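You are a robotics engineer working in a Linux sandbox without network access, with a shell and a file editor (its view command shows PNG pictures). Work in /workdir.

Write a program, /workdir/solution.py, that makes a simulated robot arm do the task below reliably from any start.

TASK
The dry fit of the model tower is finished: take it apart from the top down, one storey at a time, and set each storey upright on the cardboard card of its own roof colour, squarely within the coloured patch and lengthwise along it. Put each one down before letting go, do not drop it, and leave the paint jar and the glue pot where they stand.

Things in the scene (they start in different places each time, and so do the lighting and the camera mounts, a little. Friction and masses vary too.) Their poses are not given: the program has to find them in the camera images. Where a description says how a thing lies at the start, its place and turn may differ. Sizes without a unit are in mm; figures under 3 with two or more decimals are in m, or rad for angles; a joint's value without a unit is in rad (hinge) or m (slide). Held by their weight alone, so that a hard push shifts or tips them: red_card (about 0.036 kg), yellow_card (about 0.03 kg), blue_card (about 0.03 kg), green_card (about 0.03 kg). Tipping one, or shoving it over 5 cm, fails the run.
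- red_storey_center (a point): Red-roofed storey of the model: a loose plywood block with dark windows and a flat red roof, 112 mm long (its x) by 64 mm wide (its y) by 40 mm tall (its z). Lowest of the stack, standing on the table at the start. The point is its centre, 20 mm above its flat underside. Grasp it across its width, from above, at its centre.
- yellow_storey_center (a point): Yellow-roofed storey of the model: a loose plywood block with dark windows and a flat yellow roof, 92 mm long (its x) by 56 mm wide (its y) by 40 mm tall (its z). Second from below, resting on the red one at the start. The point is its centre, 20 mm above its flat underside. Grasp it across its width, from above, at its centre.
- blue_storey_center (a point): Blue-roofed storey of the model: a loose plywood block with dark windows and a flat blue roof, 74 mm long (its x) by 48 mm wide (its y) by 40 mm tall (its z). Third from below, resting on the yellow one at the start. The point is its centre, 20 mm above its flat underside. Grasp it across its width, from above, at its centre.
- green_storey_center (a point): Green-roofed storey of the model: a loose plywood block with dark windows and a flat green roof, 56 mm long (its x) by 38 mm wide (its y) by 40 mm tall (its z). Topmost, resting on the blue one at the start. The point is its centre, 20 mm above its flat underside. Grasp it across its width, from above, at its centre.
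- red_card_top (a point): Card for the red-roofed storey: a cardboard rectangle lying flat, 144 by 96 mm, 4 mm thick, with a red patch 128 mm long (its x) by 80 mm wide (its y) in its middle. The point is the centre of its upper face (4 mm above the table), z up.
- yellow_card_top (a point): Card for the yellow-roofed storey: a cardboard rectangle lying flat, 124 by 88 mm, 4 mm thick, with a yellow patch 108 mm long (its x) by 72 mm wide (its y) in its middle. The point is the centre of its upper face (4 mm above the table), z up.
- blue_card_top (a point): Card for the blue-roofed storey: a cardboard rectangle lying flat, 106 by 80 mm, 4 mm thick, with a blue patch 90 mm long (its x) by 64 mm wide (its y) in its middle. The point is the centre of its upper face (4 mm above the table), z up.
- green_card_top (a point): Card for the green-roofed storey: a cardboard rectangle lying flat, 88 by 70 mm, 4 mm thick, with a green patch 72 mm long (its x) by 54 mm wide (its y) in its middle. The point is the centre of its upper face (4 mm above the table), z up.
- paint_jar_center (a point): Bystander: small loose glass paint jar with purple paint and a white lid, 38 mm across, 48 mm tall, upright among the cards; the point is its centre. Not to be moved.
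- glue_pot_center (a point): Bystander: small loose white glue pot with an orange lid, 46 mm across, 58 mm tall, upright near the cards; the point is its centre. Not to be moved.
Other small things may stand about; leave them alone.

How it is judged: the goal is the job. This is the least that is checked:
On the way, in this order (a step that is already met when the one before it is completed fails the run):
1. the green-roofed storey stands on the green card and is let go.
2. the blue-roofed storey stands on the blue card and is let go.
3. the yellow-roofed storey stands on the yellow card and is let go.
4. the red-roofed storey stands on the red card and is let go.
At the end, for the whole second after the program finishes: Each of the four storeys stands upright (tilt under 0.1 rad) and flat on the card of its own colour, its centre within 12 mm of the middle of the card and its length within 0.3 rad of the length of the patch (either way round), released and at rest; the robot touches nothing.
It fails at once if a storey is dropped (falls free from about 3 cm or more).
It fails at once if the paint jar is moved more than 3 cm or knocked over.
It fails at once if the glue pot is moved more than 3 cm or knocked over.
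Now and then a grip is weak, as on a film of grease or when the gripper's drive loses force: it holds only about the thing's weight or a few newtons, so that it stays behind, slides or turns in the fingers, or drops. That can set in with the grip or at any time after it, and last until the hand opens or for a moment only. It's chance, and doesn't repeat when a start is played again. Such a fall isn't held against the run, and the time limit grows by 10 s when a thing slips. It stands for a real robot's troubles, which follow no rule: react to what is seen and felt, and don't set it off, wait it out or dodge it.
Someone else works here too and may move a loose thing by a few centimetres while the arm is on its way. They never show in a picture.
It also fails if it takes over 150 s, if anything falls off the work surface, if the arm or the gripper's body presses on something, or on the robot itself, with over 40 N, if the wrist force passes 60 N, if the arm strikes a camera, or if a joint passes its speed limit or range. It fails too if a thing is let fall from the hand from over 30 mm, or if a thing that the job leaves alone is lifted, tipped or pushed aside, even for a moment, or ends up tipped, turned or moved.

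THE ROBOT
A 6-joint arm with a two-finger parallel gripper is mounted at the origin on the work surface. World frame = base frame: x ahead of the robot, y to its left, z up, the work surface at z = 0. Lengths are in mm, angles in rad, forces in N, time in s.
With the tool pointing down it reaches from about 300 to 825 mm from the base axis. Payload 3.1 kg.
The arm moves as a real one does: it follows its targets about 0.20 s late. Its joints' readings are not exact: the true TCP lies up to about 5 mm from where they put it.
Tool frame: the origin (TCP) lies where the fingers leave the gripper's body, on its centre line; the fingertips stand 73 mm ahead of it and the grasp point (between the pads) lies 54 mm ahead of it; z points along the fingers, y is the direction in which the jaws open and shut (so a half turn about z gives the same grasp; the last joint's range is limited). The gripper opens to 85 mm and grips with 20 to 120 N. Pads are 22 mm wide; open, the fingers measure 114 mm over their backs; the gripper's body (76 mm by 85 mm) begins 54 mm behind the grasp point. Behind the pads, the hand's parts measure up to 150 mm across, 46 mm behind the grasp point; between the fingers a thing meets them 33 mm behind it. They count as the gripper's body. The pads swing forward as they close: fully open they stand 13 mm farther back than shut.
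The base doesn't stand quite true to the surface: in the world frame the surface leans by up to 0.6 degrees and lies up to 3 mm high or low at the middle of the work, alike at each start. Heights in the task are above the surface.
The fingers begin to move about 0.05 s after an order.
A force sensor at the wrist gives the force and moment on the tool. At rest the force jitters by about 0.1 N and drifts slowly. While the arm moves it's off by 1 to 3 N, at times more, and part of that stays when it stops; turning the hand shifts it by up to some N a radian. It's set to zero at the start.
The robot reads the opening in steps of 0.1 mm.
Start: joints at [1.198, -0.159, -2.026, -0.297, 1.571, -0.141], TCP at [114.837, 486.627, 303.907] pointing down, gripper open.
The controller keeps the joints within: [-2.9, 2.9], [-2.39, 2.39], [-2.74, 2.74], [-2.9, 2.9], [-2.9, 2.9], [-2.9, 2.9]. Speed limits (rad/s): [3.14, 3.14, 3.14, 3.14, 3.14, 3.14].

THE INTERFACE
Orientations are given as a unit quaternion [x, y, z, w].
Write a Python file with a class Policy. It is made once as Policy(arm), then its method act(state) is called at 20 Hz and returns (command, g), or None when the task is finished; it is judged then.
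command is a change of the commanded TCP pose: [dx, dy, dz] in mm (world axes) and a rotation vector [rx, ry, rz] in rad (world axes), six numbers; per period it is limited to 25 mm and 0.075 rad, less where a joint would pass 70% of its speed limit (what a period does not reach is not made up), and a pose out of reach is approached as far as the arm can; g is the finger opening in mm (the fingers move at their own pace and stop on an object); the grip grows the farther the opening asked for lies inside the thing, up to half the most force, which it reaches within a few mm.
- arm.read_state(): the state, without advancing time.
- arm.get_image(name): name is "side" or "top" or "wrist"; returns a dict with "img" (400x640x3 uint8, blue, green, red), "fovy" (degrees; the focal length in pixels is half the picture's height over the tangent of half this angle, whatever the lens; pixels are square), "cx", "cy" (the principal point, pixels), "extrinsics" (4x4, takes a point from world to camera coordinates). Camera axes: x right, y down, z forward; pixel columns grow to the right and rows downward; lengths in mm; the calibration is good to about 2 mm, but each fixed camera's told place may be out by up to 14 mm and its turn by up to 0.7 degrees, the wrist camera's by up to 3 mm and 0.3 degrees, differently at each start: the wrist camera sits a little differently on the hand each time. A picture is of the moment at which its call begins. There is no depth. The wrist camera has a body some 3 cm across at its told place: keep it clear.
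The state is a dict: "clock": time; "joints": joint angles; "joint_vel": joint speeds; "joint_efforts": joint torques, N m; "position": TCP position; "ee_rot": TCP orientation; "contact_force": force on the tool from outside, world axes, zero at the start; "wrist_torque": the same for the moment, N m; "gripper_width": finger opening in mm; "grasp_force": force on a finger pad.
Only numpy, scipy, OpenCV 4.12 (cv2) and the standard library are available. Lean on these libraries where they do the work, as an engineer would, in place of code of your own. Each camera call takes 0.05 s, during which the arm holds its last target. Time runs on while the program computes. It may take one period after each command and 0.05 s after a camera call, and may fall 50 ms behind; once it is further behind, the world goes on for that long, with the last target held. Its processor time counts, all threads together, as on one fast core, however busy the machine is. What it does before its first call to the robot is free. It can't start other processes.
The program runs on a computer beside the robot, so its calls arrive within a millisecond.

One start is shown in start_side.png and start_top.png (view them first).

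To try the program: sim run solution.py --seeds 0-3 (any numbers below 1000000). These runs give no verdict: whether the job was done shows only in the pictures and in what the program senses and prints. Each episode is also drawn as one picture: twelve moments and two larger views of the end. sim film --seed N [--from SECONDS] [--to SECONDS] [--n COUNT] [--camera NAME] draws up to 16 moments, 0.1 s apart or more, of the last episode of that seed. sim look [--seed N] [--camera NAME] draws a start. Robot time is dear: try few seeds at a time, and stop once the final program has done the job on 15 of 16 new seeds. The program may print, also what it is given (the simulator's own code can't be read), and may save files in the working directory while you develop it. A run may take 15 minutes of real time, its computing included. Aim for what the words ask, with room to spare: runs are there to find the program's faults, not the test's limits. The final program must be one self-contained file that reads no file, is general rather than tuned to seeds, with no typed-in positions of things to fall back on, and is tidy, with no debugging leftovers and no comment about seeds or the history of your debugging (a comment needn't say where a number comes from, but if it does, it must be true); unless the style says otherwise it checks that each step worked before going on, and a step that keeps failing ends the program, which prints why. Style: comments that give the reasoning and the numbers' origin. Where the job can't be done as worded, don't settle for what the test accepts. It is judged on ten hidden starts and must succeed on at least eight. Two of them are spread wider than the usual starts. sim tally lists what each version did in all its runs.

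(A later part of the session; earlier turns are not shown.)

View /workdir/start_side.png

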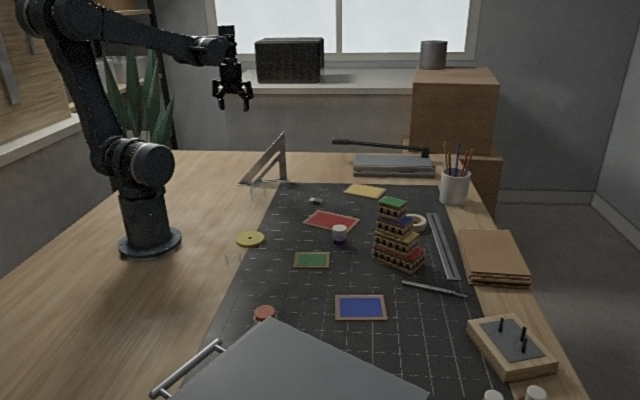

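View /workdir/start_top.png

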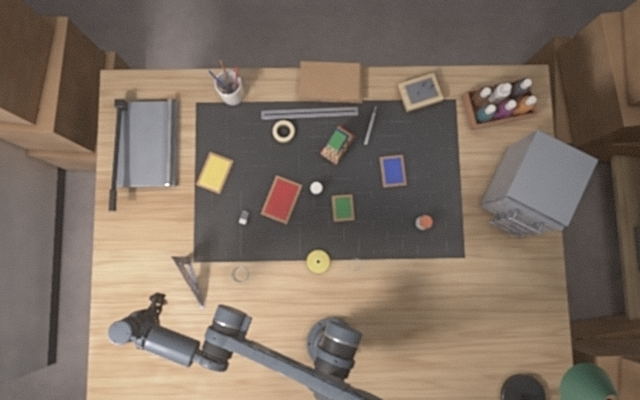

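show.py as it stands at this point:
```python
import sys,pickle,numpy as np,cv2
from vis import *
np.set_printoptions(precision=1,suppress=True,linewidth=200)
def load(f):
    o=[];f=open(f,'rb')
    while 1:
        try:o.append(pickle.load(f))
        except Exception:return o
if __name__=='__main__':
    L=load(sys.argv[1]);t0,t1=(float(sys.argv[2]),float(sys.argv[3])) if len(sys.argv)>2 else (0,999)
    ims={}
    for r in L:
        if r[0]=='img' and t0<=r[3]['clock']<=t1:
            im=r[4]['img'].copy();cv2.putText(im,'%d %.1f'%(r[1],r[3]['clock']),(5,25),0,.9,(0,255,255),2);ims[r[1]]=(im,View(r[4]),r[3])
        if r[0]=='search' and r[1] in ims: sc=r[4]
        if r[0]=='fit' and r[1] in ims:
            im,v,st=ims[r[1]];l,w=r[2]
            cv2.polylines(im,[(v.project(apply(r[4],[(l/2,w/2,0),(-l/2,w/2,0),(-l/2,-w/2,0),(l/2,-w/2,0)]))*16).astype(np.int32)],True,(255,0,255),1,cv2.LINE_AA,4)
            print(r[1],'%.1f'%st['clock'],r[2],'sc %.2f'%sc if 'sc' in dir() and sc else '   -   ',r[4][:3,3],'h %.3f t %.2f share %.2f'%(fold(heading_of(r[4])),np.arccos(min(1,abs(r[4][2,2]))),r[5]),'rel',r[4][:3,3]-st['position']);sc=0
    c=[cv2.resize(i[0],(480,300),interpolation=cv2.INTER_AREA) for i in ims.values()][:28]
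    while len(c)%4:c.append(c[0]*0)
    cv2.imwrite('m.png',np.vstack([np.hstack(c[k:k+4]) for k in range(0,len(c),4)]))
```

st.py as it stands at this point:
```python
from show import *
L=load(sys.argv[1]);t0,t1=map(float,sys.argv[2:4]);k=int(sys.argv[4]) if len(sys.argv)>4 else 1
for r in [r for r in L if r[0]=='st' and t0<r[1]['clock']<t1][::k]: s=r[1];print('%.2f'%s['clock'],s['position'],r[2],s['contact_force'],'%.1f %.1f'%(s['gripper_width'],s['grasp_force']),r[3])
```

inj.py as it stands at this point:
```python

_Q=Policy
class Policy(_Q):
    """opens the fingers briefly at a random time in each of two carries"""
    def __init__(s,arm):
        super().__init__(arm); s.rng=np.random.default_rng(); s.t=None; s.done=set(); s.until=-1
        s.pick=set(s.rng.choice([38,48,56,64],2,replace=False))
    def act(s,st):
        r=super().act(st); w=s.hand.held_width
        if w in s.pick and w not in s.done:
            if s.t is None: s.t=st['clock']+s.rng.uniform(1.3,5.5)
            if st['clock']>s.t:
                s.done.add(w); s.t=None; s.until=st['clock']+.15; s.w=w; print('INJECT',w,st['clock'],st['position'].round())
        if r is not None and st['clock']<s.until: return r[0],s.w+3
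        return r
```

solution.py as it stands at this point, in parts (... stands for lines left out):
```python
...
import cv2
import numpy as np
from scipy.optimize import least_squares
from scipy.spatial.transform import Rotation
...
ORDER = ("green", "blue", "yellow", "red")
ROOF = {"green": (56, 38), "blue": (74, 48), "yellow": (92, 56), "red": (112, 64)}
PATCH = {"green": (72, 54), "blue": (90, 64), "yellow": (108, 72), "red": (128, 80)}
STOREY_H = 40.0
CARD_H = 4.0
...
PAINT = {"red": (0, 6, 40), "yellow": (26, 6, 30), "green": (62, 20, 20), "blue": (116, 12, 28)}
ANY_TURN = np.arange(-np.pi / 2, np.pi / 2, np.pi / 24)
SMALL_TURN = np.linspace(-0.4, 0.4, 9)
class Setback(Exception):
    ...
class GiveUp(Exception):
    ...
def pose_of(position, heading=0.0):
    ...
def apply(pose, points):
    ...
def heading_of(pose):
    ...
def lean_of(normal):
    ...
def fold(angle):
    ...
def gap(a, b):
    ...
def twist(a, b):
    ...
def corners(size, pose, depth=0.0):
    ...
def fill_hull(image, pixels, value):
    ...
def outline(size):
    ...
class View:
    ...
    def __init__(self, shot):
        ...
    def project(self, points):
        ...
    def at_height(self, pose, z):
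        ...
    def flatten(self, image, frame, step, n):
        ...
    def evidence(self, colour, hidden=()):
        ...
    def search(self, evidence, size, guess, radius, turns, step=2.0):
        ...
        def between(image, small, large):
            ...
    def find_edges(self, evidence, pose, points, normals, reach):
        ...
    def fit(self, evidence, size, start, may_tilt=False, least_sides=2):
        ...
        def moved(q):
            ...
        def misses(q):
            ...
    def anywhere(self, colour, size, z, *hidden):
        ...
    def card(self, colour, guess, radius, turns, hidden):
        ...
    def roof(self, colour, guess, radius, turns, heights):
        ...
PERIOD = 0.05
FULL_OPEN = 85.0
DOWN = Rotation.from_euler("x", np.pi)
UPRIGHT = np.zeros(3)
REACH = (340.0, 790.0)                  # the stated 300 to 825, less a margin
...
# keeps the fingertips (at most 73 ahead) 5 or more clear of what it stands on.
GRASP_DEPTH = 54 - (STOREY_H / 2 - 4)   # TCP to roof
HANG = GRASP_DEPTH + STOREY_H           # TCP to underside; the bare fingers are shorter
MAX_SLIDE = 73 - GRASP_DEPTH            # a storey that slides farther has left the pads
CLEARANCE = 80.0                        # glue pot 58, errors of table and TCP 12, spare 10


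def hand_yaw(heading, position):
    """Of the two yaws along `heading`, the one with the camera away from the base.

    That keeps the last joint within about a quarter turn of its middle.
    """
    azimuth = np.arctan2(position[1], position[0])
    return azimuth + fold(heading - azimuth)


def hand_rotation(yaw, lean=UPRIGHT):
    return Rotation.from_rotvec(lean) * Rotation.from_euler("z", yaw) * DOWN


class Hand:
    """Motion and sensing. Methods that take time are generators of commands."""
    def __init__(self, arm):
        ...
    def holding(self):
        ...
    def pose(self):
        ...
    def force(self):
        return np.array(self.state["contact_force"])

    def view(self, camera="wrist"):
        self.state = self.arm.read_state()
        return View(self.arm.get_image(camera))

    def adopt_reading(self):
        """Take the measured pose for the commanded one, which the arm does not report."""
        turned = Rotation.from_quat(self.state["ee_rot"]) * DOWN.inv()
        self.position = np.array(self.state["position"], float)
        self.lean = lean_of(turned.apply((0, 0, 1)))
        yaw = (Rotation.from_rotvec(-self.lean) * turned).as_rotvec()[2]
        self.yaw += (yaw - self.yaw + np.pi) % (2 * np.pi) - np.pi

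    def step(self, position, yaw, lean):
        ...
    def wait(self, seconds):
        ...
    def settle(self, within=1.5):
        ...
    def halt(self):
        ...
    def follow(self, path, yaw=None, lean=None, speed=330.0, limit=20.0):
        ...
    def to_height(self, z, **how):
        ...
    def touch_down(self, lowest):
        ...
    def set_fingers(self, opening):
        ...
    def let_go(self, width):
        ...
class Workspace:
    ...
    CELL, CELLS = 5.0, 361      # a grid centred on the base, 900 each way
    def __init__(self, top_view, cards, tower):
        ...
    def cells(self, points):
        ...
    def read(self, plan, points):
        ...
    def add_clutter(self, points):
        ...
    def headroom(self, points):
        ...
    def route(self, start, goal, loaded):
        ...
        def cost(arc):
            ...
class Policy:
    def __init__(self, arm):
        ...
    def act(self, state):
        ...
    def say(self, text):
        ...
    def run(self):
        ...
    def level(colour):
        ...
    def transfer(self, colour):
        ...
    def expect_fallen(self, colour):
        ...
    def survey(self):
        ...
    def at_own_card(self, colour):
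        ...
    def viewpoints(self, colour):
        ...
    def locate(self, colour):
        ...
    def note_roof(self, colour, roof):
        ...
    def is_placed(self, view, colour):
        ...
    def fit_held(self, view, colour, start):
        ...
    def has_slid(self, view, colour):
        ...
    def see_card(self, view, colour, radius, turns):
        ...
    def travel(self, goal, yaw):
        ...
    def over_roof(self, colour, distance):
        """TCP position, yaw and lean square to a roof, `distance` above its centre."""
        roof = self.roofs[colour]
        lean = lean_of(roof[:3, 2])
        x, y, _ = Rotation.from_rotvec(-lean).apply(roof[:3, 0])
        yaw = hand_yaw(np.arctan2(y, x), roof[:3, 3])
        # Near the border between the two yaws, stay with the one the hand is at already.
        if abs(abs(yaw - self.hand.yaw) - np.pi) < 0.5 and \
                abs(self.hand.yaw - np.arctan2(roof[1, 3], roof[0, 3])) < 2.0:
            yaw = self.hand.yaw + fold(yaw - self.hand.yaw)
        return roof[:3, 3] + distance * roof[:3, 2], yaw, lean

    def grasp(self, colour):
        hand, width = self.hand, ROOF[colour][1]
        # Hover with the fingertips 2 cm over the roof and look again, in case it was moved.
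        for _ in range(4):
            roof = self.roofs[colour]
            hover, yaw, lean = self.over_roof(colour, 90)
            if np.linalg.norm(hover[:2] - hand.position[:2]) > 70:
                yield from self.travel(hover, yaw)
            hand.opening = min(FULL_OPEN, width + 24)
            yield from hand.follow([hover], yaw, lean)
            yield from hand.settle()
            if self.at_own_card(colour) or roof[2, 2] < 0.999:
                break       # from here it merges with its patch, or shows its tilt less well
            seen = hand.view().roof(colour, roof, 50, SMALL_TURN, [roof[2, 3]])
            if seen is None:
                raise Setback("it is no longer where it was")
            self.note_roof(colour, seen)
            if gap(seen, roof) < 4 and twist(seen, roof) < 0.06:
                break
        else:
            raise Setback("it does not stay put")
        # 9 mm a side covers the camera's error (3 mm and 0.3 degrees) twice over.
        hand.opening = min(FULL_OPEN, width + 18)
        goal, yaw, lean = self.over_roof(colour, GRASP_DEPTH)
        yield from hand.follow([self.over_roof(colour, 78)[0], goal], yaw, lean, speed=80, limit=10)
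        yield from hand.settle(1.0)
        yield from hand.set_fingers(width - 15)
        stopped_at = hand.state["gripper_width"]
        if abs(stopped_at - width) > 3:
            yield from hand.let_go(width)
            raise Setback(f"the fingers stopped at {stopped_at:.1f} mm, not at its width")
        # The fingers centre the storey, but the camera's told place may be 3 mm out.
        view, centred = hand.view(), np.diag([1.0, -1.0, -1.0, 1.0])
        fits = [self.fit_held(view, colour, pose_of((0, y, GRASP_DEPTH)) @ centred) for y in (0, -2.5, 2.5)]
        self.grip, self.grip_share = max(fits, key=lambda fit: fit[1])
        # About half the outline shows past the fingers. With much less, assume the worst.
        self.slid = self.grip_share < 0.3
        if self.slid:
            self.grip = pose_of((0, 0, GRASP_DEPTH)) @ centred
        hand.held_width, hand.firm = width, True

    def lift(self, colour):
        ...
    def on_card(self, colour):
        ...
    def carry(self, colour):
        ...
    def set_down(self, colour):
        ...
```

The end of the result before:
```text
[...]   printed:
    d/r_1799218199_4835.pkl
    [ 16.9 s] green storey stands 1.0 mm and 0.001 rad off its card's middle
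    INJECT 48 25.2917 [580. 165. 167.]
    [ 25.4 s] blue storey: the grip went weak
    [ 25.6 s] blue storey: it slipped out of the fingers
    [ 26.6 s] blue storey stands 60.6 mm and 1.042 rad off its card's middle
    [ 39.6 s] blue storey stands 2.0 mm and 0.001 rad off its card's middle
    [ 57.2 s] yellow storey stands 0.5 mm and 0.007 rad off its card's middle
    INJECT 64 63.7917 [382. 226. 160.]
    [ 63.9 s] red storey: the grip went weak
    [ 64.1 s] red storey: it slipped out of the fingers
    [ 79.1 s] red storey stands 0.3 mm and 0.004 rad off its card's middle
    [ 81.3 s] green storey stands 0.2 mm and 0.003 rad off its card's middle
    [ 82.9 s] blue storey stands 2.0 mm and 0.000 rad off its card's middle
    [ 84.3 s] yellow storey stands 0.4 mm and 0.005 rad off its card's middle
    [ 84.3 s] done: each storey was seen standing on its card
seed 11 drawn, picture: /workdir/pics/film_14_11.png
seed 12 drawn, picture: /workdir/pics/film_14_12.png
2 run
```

```bash
cd /workdir; python3 show.py d/r_1799218199_4835.pkl 24 42 | cut -c1-120; cp m.png m1.png; python3 show.py d/r_1799218199_4835.pkl 63 68 >/dev/null; cp m.png m2.png; python3 show.py d/r_1799218199_6228.pkl 37 60| cut -c1-120;  python3 -c "
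import cv2,numpy as np
cv2.imwrite('m.png',np.vstack([cv2.imread(f) for f in ('m1.png','m2.png','m.png')]))"; python3 st.py d/r_1799218199_6228.pkl 46.8 53 3
```

View /workdir/m.png

```text
14 26.6 (90, 64) sc 0.91 [587.6 208.7   4. ] h 0.923 t 0.00 share 0.00 rel [  36.3   39.4 -192.2]
14 26.6 (74, 48)    -    [594.4 207.2  44.7] h 1.000 t 0.00 share 0.96 rel [  43.1   37.9 -151.4]
14 26.6 (90, 64) sc 0.97 [600.6 267.5   3.9] h -0.042 t 0.00 share 1.00 rel [  49.4   98.2 -192.2]
15 30.0 (74, 48)    -    [595.2 207.   42.7] h 0.988 t 0.00 share 0.44 rel [  0.5  -0.3 -40.1]
15 30.0 (74, 48)    -    [593.7 210.8  50.4] h 0.999 t 0.00 share 0.32 rel [ -1.1   3.6 -32.4]
15 30.0 (74, 48)    -    [595.2 207.   42.8] h 0.988 t 0.00 share 0.46 rel [  0.5  -0.3 -40. ]
16 30.8 (74, 48)    -    [593.2 206.7  59.4] h 0.985 t 0.00 share 0.44 rel [  0.2  -0.4 -40.1]
17 33.2 (74, 48)    -    [578.3 160.  125.2] h -0.034 t 0.00 share 0.47 rel [  0.1  -0.3 -39.2]
17 33.2 (90, 64) sc 1.02 [600.5 267.3   5.2] h -0.045 t 0.00 share 1.00 rel [  22.4  106.9 -159.2]
18 34.4 (74, 48)    -    [599.4 267.1 119.5] h -0.035 t 0.00 share 0.45 rel [ -0.2  -0.6 -40. ]
18 34.4 (90, 64) sc 0.58 [600.1 266.5   3. ] h -0.041 t 0.00 share 1.00 rel [   0.5   -1.2 -156.5]
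19 35.6 (90, 64) sc 0.40 [600.5 266.1   3.9] h -0.039 t 0.00 share 1.00 rel [  0.3  -1.3 -92.2]
20 39.6 (90, 64) sc 1.20 [618.5 283.4   4. ] h -0.040 t 0.00 share 0.00 rel [ 162.6   62.2 -191.6]
20 39.6 (74, 48)    -    [602.3 265.6  44.2] h -0.047 t 0.00 share 1.00 rel [ 146.4   44.4 -151.4]
20 39.6 (90, 64) sc 0.53 [600.4 265.6   3.9] h -0.046 t 0.00 share 1.00 rel [ 144.5   44.4 -191.6]
20 37.9 (92, 56)    -    [448.5 345.5  79.8] h -0.918 t 0.00 share 0.52 rel [ -1.   -1.3 -40.3]
20 37.9 (92, 56)    -    [449.6 345.7  82.1] h -0.917 t 0.00 share 0.44 rel [  0.1  -1.1 -38. ]
20 37.9 (92, 56)    -    [448.5 345.5  79.8] h -0.917 t 0.00 share 0.53 rel [ -1.   -1.3 -40.3]
21 44.2 (108, 72) sc 1.19 [469.4 336.7   4. ] h -0.922 t 0.00 share 0.00 rel [  -0.7   17.6 -217.4]
21 44.2 (92, 56)    -    [452.7 344.9  82. ] h -0.922 t 0.00 share 0.99 rel [ -17.3   25.9 -139.4]
22 45.2 (108, 72) sc 1.14 [480.  325.1   4. ] h -0.922 t 0.00 share 0.00 rel [  27.5  -20.5 -169.1]
22 45.2 (92, 56)    -    [452.7 344.8  80.6] h -0.920 t 0.00 share 0.99 rel [  0.2  -0.7 -92.5]
23 47.0 (92, 56)    -    [454.1 346.1  80.9] h -0.917 t 0.00 share 0.55 rel [  1.5   0.5 -38.3]
23 47.0 (92, 56)    -    [452.9 345.2  81.2] h -0.917 t 0.00 share 0.29 rel [  0.3  -0.4 -38. ]
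23 47.0 (92, 56)    -    [454.1 346.   80.9] h -0.918 t 0.00 share 0.56 rel [  1.5   0.5 -38.4]
24 49.8 (108, 72) sc 1.16 [469.3 339.7   4. ] h -0.920 t 0.00 share 0.00 rel [  -3.9   21.8 -215.5]
24 49.8 (92, 56)    -    [454.5 346.2  81.4] h -0.911 t 0.00 share 0.96 rel [ -18.7   28.3 -138.1]
25 50.9 (108, 72) sc 1.13 [482.2 326.4   4. ] h -0.911 t 0.00 share 0.00 rel [  28.5  -21.  -167.8]
25 50.9 (92, 56)    -    [454.3 346.2  80.8] h -0.909 t 0.00 share 1.00 rel [  0.5  -1.2 -91. ]
26 52.5 (92, 56)    -    [455.7 347.4  80.8] h -0.908 t 0.00 share 0.55 rel [  1.3   0.7 -38.6]
26 52.5 (92, 56)    -    [455.1 347.2  81.8] h -0.913 t 0.00 share 0.39 rel [  0.7   0.5 -37.6]
26 52.5 (92, 56)    -    [455.7 347.4  80.8] h -0.908 t 0.00 share 0.55 rel [  1.3   0.7 -38.6]
27 53.2 (92, 56)    -    [454.3 346.6  97.5] h -0.907 t 0.00 share 0.58 rel [  1.2   0.6 -38.6]
28 57.5 (92, 56)    -    [ 312.8 -154.   120. ] h 0.008 t 0.00 share 0.56 rel [ -0.5  -1.5 -39.6]
28 57.5 (108, 72) sc 0.66 [ 340.9 -246.7   -3.2] h 0.011 t 0.00 share 1.00 rel [  27.6  -94.2 -162.8]
29 58.8 (92, 56)    -    [ 339.4 -245.8  119.1] h 0.004 t 0.00 share 0.56 rel [ -0.3  -0.9 -38.2]
29 58.8 (108, 72) sc 0.39 [ 341.2 -245.4   -3. ] h 0.005 t 0.00 share 1.00 rel [   1.4   -0.6 -160.3]
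46.85 [452.6 345.6 119.1] [452.7 344.8 118.6] [-2.1 -1.9 20.5] 55.2 67.5 41
47.05 [452.6 345.6 119.2] [452.7 344.8 121.7] [1.4 0.3 0.9] 55.2 63.9 41
47.20 [452.9 345.8 119.9] [452.5 345.6 119. ] [ 0.4 -0.2 -1.7] 55.2 63.8 41
47.35 [452.7 345.7 119.5] [452.5 345.6 119. ] [1.8 0.5 3.3] 55.2 64.4 41
47.50 [452.7 345.7 119.5] [452.5 345.6 117.6] [2.2 1.  5.6] 55.2 64.3 41
47.65 [452.7 345.7 119.5] [452.5 345.6 116.9] [ 0.1 -0.4  9.2] 55.2 64.7 72
47.80 [452.  345.3 116.9] [452.5 345.6 116.9] [1.4 0.5 0.4] 71.9 0.0 72
47.95 [452.  345.2 116.2] [452.5 345.6 117.8] [1.4 0.4 0. ] 72.0 0.0 72
48.10 [452.2 345.3 116.4] [452.5 345.6 129.3] [1.3 0.3 0. ] 72.0 0.0 72
48.25 [451.  344.7 119.3] [452.5 345.6 147.6] [ 1.4  0.5 -0.4] 72.0 0.0 72
48.40 [450.7 344.4 133.7] [452.5 345.6 164.5] [2.1 0.3 0.3] 72.0 0.0 72
48.55 [451.2 344.8 151.4] [452.5 345.6 171.9] [ 1.4  0.4 -0.3] 72.0 0.0 72
48.70 [451.8 345.2 164.7] [452.5 345.6 175.9] [1.3 0.1 0.8] 72.0 0.0 72
48.85 [452.  345.2 171.4] [452.8 345.1 178.7] [ 1.3 -0.1 -0.2] 72.0 0.0 72
49.00 [452.2 345.4 176.3] [457.3 339.1 187.6] [ 1.   0.3 -0. ] 72.0 0.0 72
49.15 [453.4 343.8 182.4] [464.4 329.6 201.7] [ 1.9  0.1 -0.5] 72.0 0.0 72
49.30 [459.6 336.2 194.1] [471.  320.9 214.8] [0.8 0.6 0.5] 72.0 0.0 72
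49.45 [466.9 326.9 207.5] [473.9 317.  220.6] [ 1.4 -0.   0.7] 72.0 0.0 72
49.60 [471.8 320.3 216.9] [473.9 317.  220.6] [1.1 0.3 0.7] 72.0 0.0 72
49.75 [473.2 317.9 219.5] [473.6 317.5 219.8] [1.2 0.3 0.3] 72.0 0.0 80
49.95 [473.4 317.5 220. ] [469.5 323.6 209.5] [1.2 0.4 0.1] 79.9 0.0 80
50.10 [474.8 319.6 220.7] [463.1 333.3 193.2] [1.9 0.1 1.7] 79.9 0.0 80
50.25 [470.2 325.5 205.5] [457.1 342.3 178.1] [ 2.8 -0.5  0. ] 79.9 0.0 80
50.40 [462.4 335.7 188.1] [454.5 346.2 171.4] [ 1.2 -0.4  0.2] 79.9 0.0 80
50.55 [454.7 345.8 176.4] [454.5 346.2 171.4] [1.9 0.5 0.4] 79.9 0.0 80
50.70 [453.9 347.2 172.8] [454.5 346.2 171.4] [1.8 0.2 0.4] 79.9 0.0 80
50.85 [453.8 347.4 172. ] [454.5 346.2 171.4] [1.2 0.2 0.2] 79.9 0.0 80
51.05 [453.7 347.4 171.6] [454.4 346.2 168.2] [1.3 0.3 0.1] 74.9 0.0 74
51.20 [453.7 347.4 170. ] [454.3 346.2 160. ] [1.1 0.3 0.7] 74.0 0.0 74
51.35 [453.7 347.4 164.2] [454.3 346.2 149. ] [1.1 0.3 0.7] 74.0 0.0 74
51.50 [453.6 347.3 154.9] [454.3 346.2 137.3] [ 0.5  0.2 -0.1] 74.0 0.0 74
51.65 [453.6 347.2 143.8] [454.3 346.2 127. ] [0.9 1.2 0.3] 74.0 0.0 74
51.80 [453.9 346.8 133. ] [454.3 346.2 120.3] [ 1.3 -0.2 -0. ] 74.0 0.0 74
51.95 [454.  346.6 124.5] [454.3 346.2 118.8] [ 1.4  0.6 -0.1] 74.0 0.0 74
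52.10 [454.1 346.5 120.3] [454.3 346.2 118.8] [1.2 0.4 0. ] 74.0 0.0 74
52.25 [454.1 346.6 119.3] [454.3 346.2 118.8] [1.4 0.4 0.3] 74.0 0.0 41
52.40 [454.4 346.8 119.7] [454.3 346.2 118.8] [1.8 0.6 0.7] 55.2 64.0 41
52.55 [454.4 346.7 119.4] [454.3 346.2 119.7] [1.4 0.5 2. ] 55.2 64.3 41
52.75 [454.4 346.7 119.4] [454.3 346.2 128.8] [1.5 0.5 0.7] 55.2 64.0 41
52.90 [452.6 345.7 119.8] [454.3 346.2 137.9] [ 1.2  0.1 -1.6] 55.2 64.0 41
```

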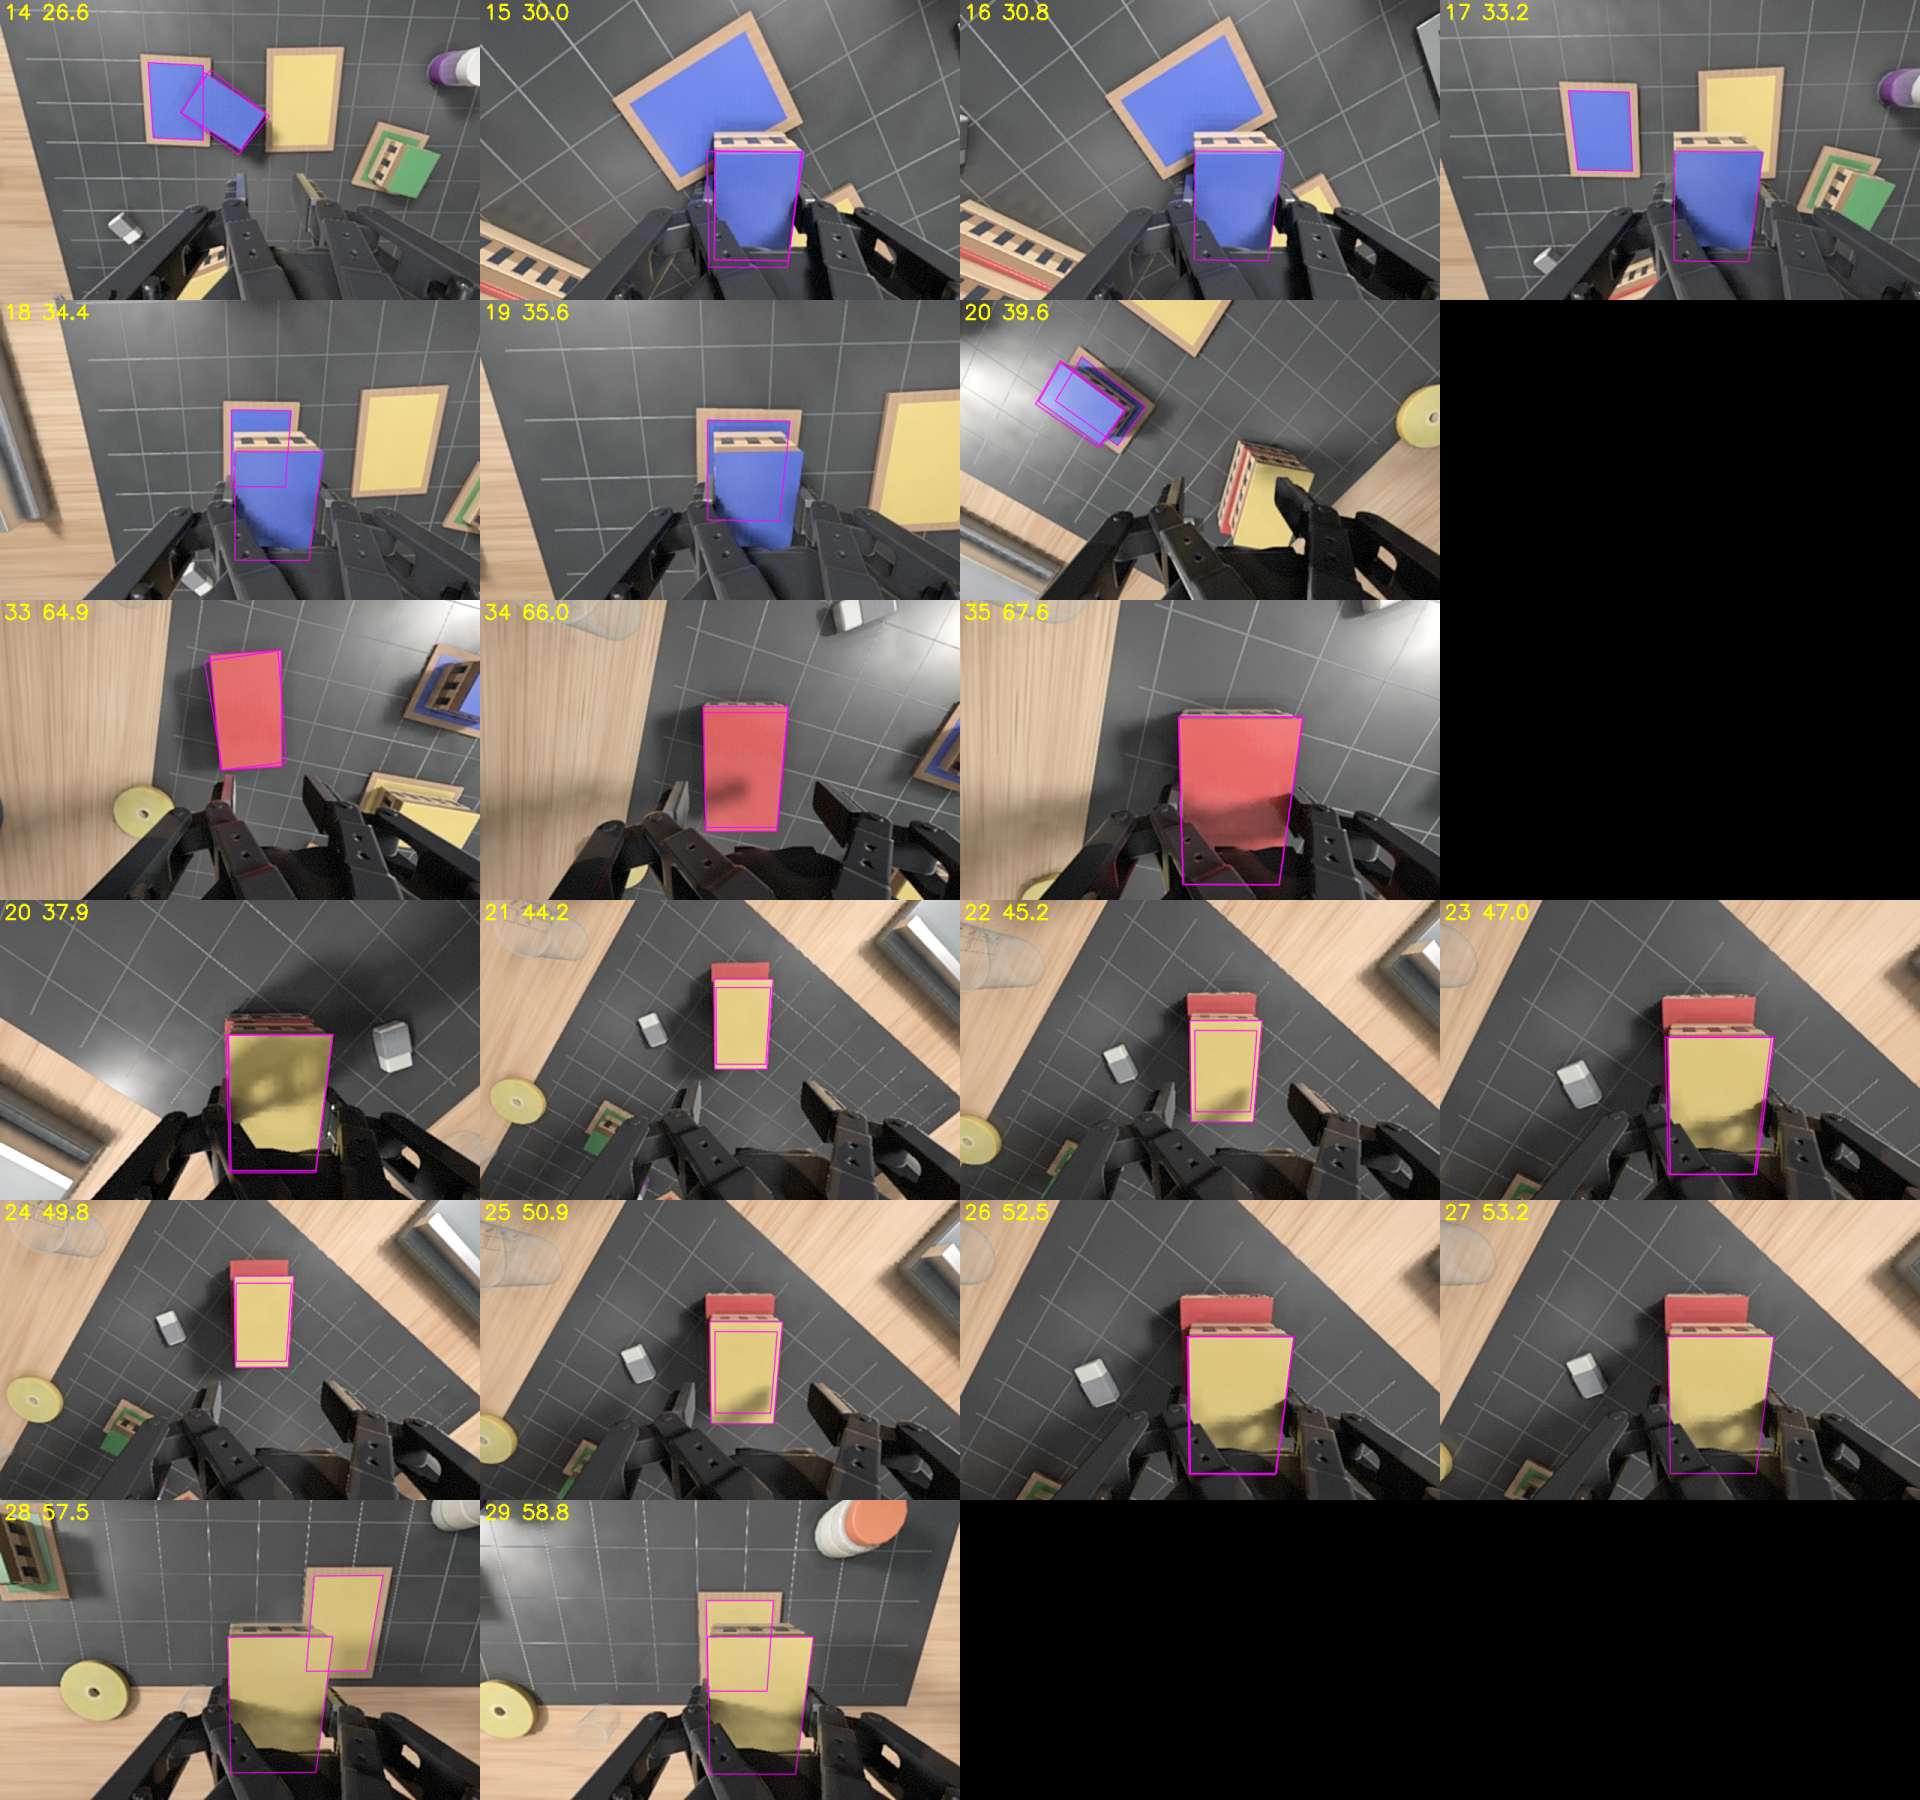

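```bash
cd /workdir; python3 - <<'E'
s=open('ctl.py').read()
def rep(a,b):
    global s
    assert s.count(a)==1,a
    s=s.replace(a,b)
a=s.index("def hand_yaw");b=s.index("def hand_rotation");s=s[:a]+s[b:]
rep('''    def adopt_reading(self):''','''    def yaw_along(self, heading, position):
        """Of the two yaws along `heading`, the one with the camera away from the base.

        That keeps the last joint within about a quarter turn of its middle. Near the
        border between the two, the hand keeps the one it is at rather than spin round.
        """
        azimuth = np.arctan2(position[1], position[0])
        nearest = self.yaw + fold(heading - self.yaw)
        return nearest if abs(nearest - azimuth) < 1.9 else azimuth + fold(heading - azimuth)

    def adopt_reading(self):''')
a=s.index("        yaw = hand_yaw(np.arctan2(y, x)");b=s.index("    def grasp(")
s=s[:a]+"        return roof[:3, 3] + distance * roof[:3, 2], self.hand.yaw_along(np.arctan2(y, x), roof[:3, 3]), lean\n\n"+s[b:]
s=s.replace("hand_yaw(","self.hand.yaw_along(")
open('ctl.py','w').write(s)
E
sed -i 's/s.pick=.*/s.pick={38,48,56}/; s/uniform(1.3,5.5)/uniform(1.9,3.2)/' inj.py
cat vis.py ctl.py > solution.py; cat solution.py dbg.py > dev.py; cat dev.py inj.py > dev_drop.py; sim run dev_drop.py --seeds 13-16
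```

```text
seed 13: ran (125.57 s, 1.72 s of it while the program computed)
  peaks (forces smoothed over 0.04 s; joint_speed as a share of its limit): {'wrist_N': 8.88, 'joint_speed': 0.46}; upsets: ['green_card was moved 32 mm at 1.9 s']
  printed:
    d/r_1799218626_6702.pkl
    INJECT 38 9.8667 [427.  68. 178.]
    [ 10.0 s] green storey: the grip went weak
    [ 10.2 s] green storey: it slipped out of the fingers
    [ 25.3 s] green storey stands 12.1 mm and 0.201 rad off its card's middle
    [ 38.6 s] green storey stands 3.0 mm and 0.017 rad off its card's middle
    [ 45.2 s] blue storey: the grip went weak
    INJECT 48 48.9167 [ 549. -104.  156.]
    [ 50.6 s] blue storey: the grip went weak
    [ 63.5 s] blue storey stands 1.0 mm and 0.003 rad off its card's middle
    INJECT 56 71.0167 [ 508. -179.  162.]
    [ 71.1 s] yellow storey: the grip went weak
    [ 71.3 s] yellow storey: it slipped out of the fingers
    [ 81.9 s] yellow storey stands 48.9 mm and 0.013 rad off its card's middle
    [ 88.0 s] yellow storey: the fingers stopped at 40.9 mm, not at its width
    [ 98.9 s] yellow storey: the fingers stopped at 40.9 mm, not at its width
    [104.4 s] yellow storey: the fingers stopped at 40.9 mm, not at its width
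    [124.1 s] stopping: the yellow storey is not to be seen standing roof up; it may have tumbled
seed 14: ran (83.68 s, 1.58 s of it while the program computed)
  peaks (forces smoothed over 0.04 s; joint_speed as a share of its limit): {'wrist_N': 11.33, 'joint_speed': 0.42}
  printed:
    d/r_1799218626_3557.pkl
    [  9.2 s] green storey: the grip went weak
    INJECT 38 13.075 [634.  16. 199.]
    [ 14.7 s] green storey: the grip went weak
    [ 27.6 s] green storey stands 0.3 mm and 0.007 rad off its card's middle
    INJECT 48 34.5333 [ 445. -270.  161.]
    [ 34.6 s] blue storey: the grip went weak
    [ 34.9 s] blue storey: it slipped out of the fingers
    [ 46.0 s] blue storey: the fingers stopped at 33.0 mm, not at its width
    [ 53.3 s] blue storey: the fingers stopped at 33.0 mm, not at its width
    [ 58.5 s] blue storey: the fingers stopped at 33.0 mm, not at its width
    [ 63.9 s] blue storey: the fingers stopped at 33.0 mm, not at its width
    [ 71.3 s] blue storey: the fingers stopped at 33.0 mm, not at its width
    [ 76.6 s] blue storey: the fingers stopped at 33.0 mm, not at its width
    [ 82.4 s] blue storey: the fingers stopped at 33.0 mm, not at its width
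    [ 82.4 s] stopping: the blue storey is still not on its card after repeated tries
seed 15: ran (96.54 s, 0.34 s of it while the program computed)
  peaks (forces smoothed over 0.04 s; joint_speed as a share of its limit): {'wrist_N': 7.99, 'joint_speed': 0.52}
  printed:
    d/r_1799218626_6035.pkl
    INJECT 38 10.4083 [535. 219. 186.]
    [ 10.5 s] green storey: the grip went weak
    [ 10.8 s] green storey: it slipped out of the fingers
    [ 25.7 s] green storey stands 1.1 mm and 0.008 rad off its card's middle
    INJECT 48 31.9083 [ 427. -160.  164.]
    [ 32.0 s] blue storey: the grip went weak
    [ 32.2 s] blue storey: it slipped out of the fingers
    [ 45.7 s] blue storey stands 0.3 mm and 0.000 rad off its card's middle
    INJECT 56 53.3083 [564.  40. 163.]
    [ 53.4 s] yellow storey: the grip went weak
    [ 53.6 s] yellow storey: it slipped out of the fingers
    [ 55.5 s] yellow storey stands 87.5 mm and 0.204 rad off its card's middle
    [ 71.0 s] yellow storey stands 6.3 mm and 0.011 rad off its card's middle
    [ 77.1 s] red storey: the grip went weak
    [ 90.8 s] red storey stands 1.0 mm and 0.005 rad off its card's middle
    [ 92.2 s] green storey stands 1.2 mm and 0.005 rad off its card's middle
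    [ 94.1 s] blue storey stands 0.5 mm and 0.002 rad off its card's middle
    [ 95.2 s] yellow storey stands 6.3 mm and 0.010 rad off its card's middle
    [ 95.2 s] done: each storey was seen standing on its card
seed 16: ran (39.78 s, 1.03 s of it while the program computed)
  peaks (forces smoothed over 0.04 s; joint_speed as a share of its limit): {'wrist_N': 4.15, 'joint_speed': 0.67}; upsets: ['green_card was moved 20 mm at 6.0 s']
  printed:
    d/r_1799218626_5855.pkl
    INJECT 38 8.7 [422. 293. 218.]
    [  8.8 s] green storey: the grip went weak
    [  9.0 s] green storey: it slipped out of the fingers
    [ 20.9 s] green storey: it is no longer where it was
    [ 38.4 s] stopping: the green storey is not to be seen standing roof up; it may have tumbled
seed 13 drawn, picture: /workdir/pics/film_18_13.png
seed 14 drawn, picture: /workdir/pics/film_18_14.png
seed 15 drawn, picture: /workdir/pics/film_18_15.png
seed 16 drawn, picture: /workdir/pics/film_18_16.png
4 run
```

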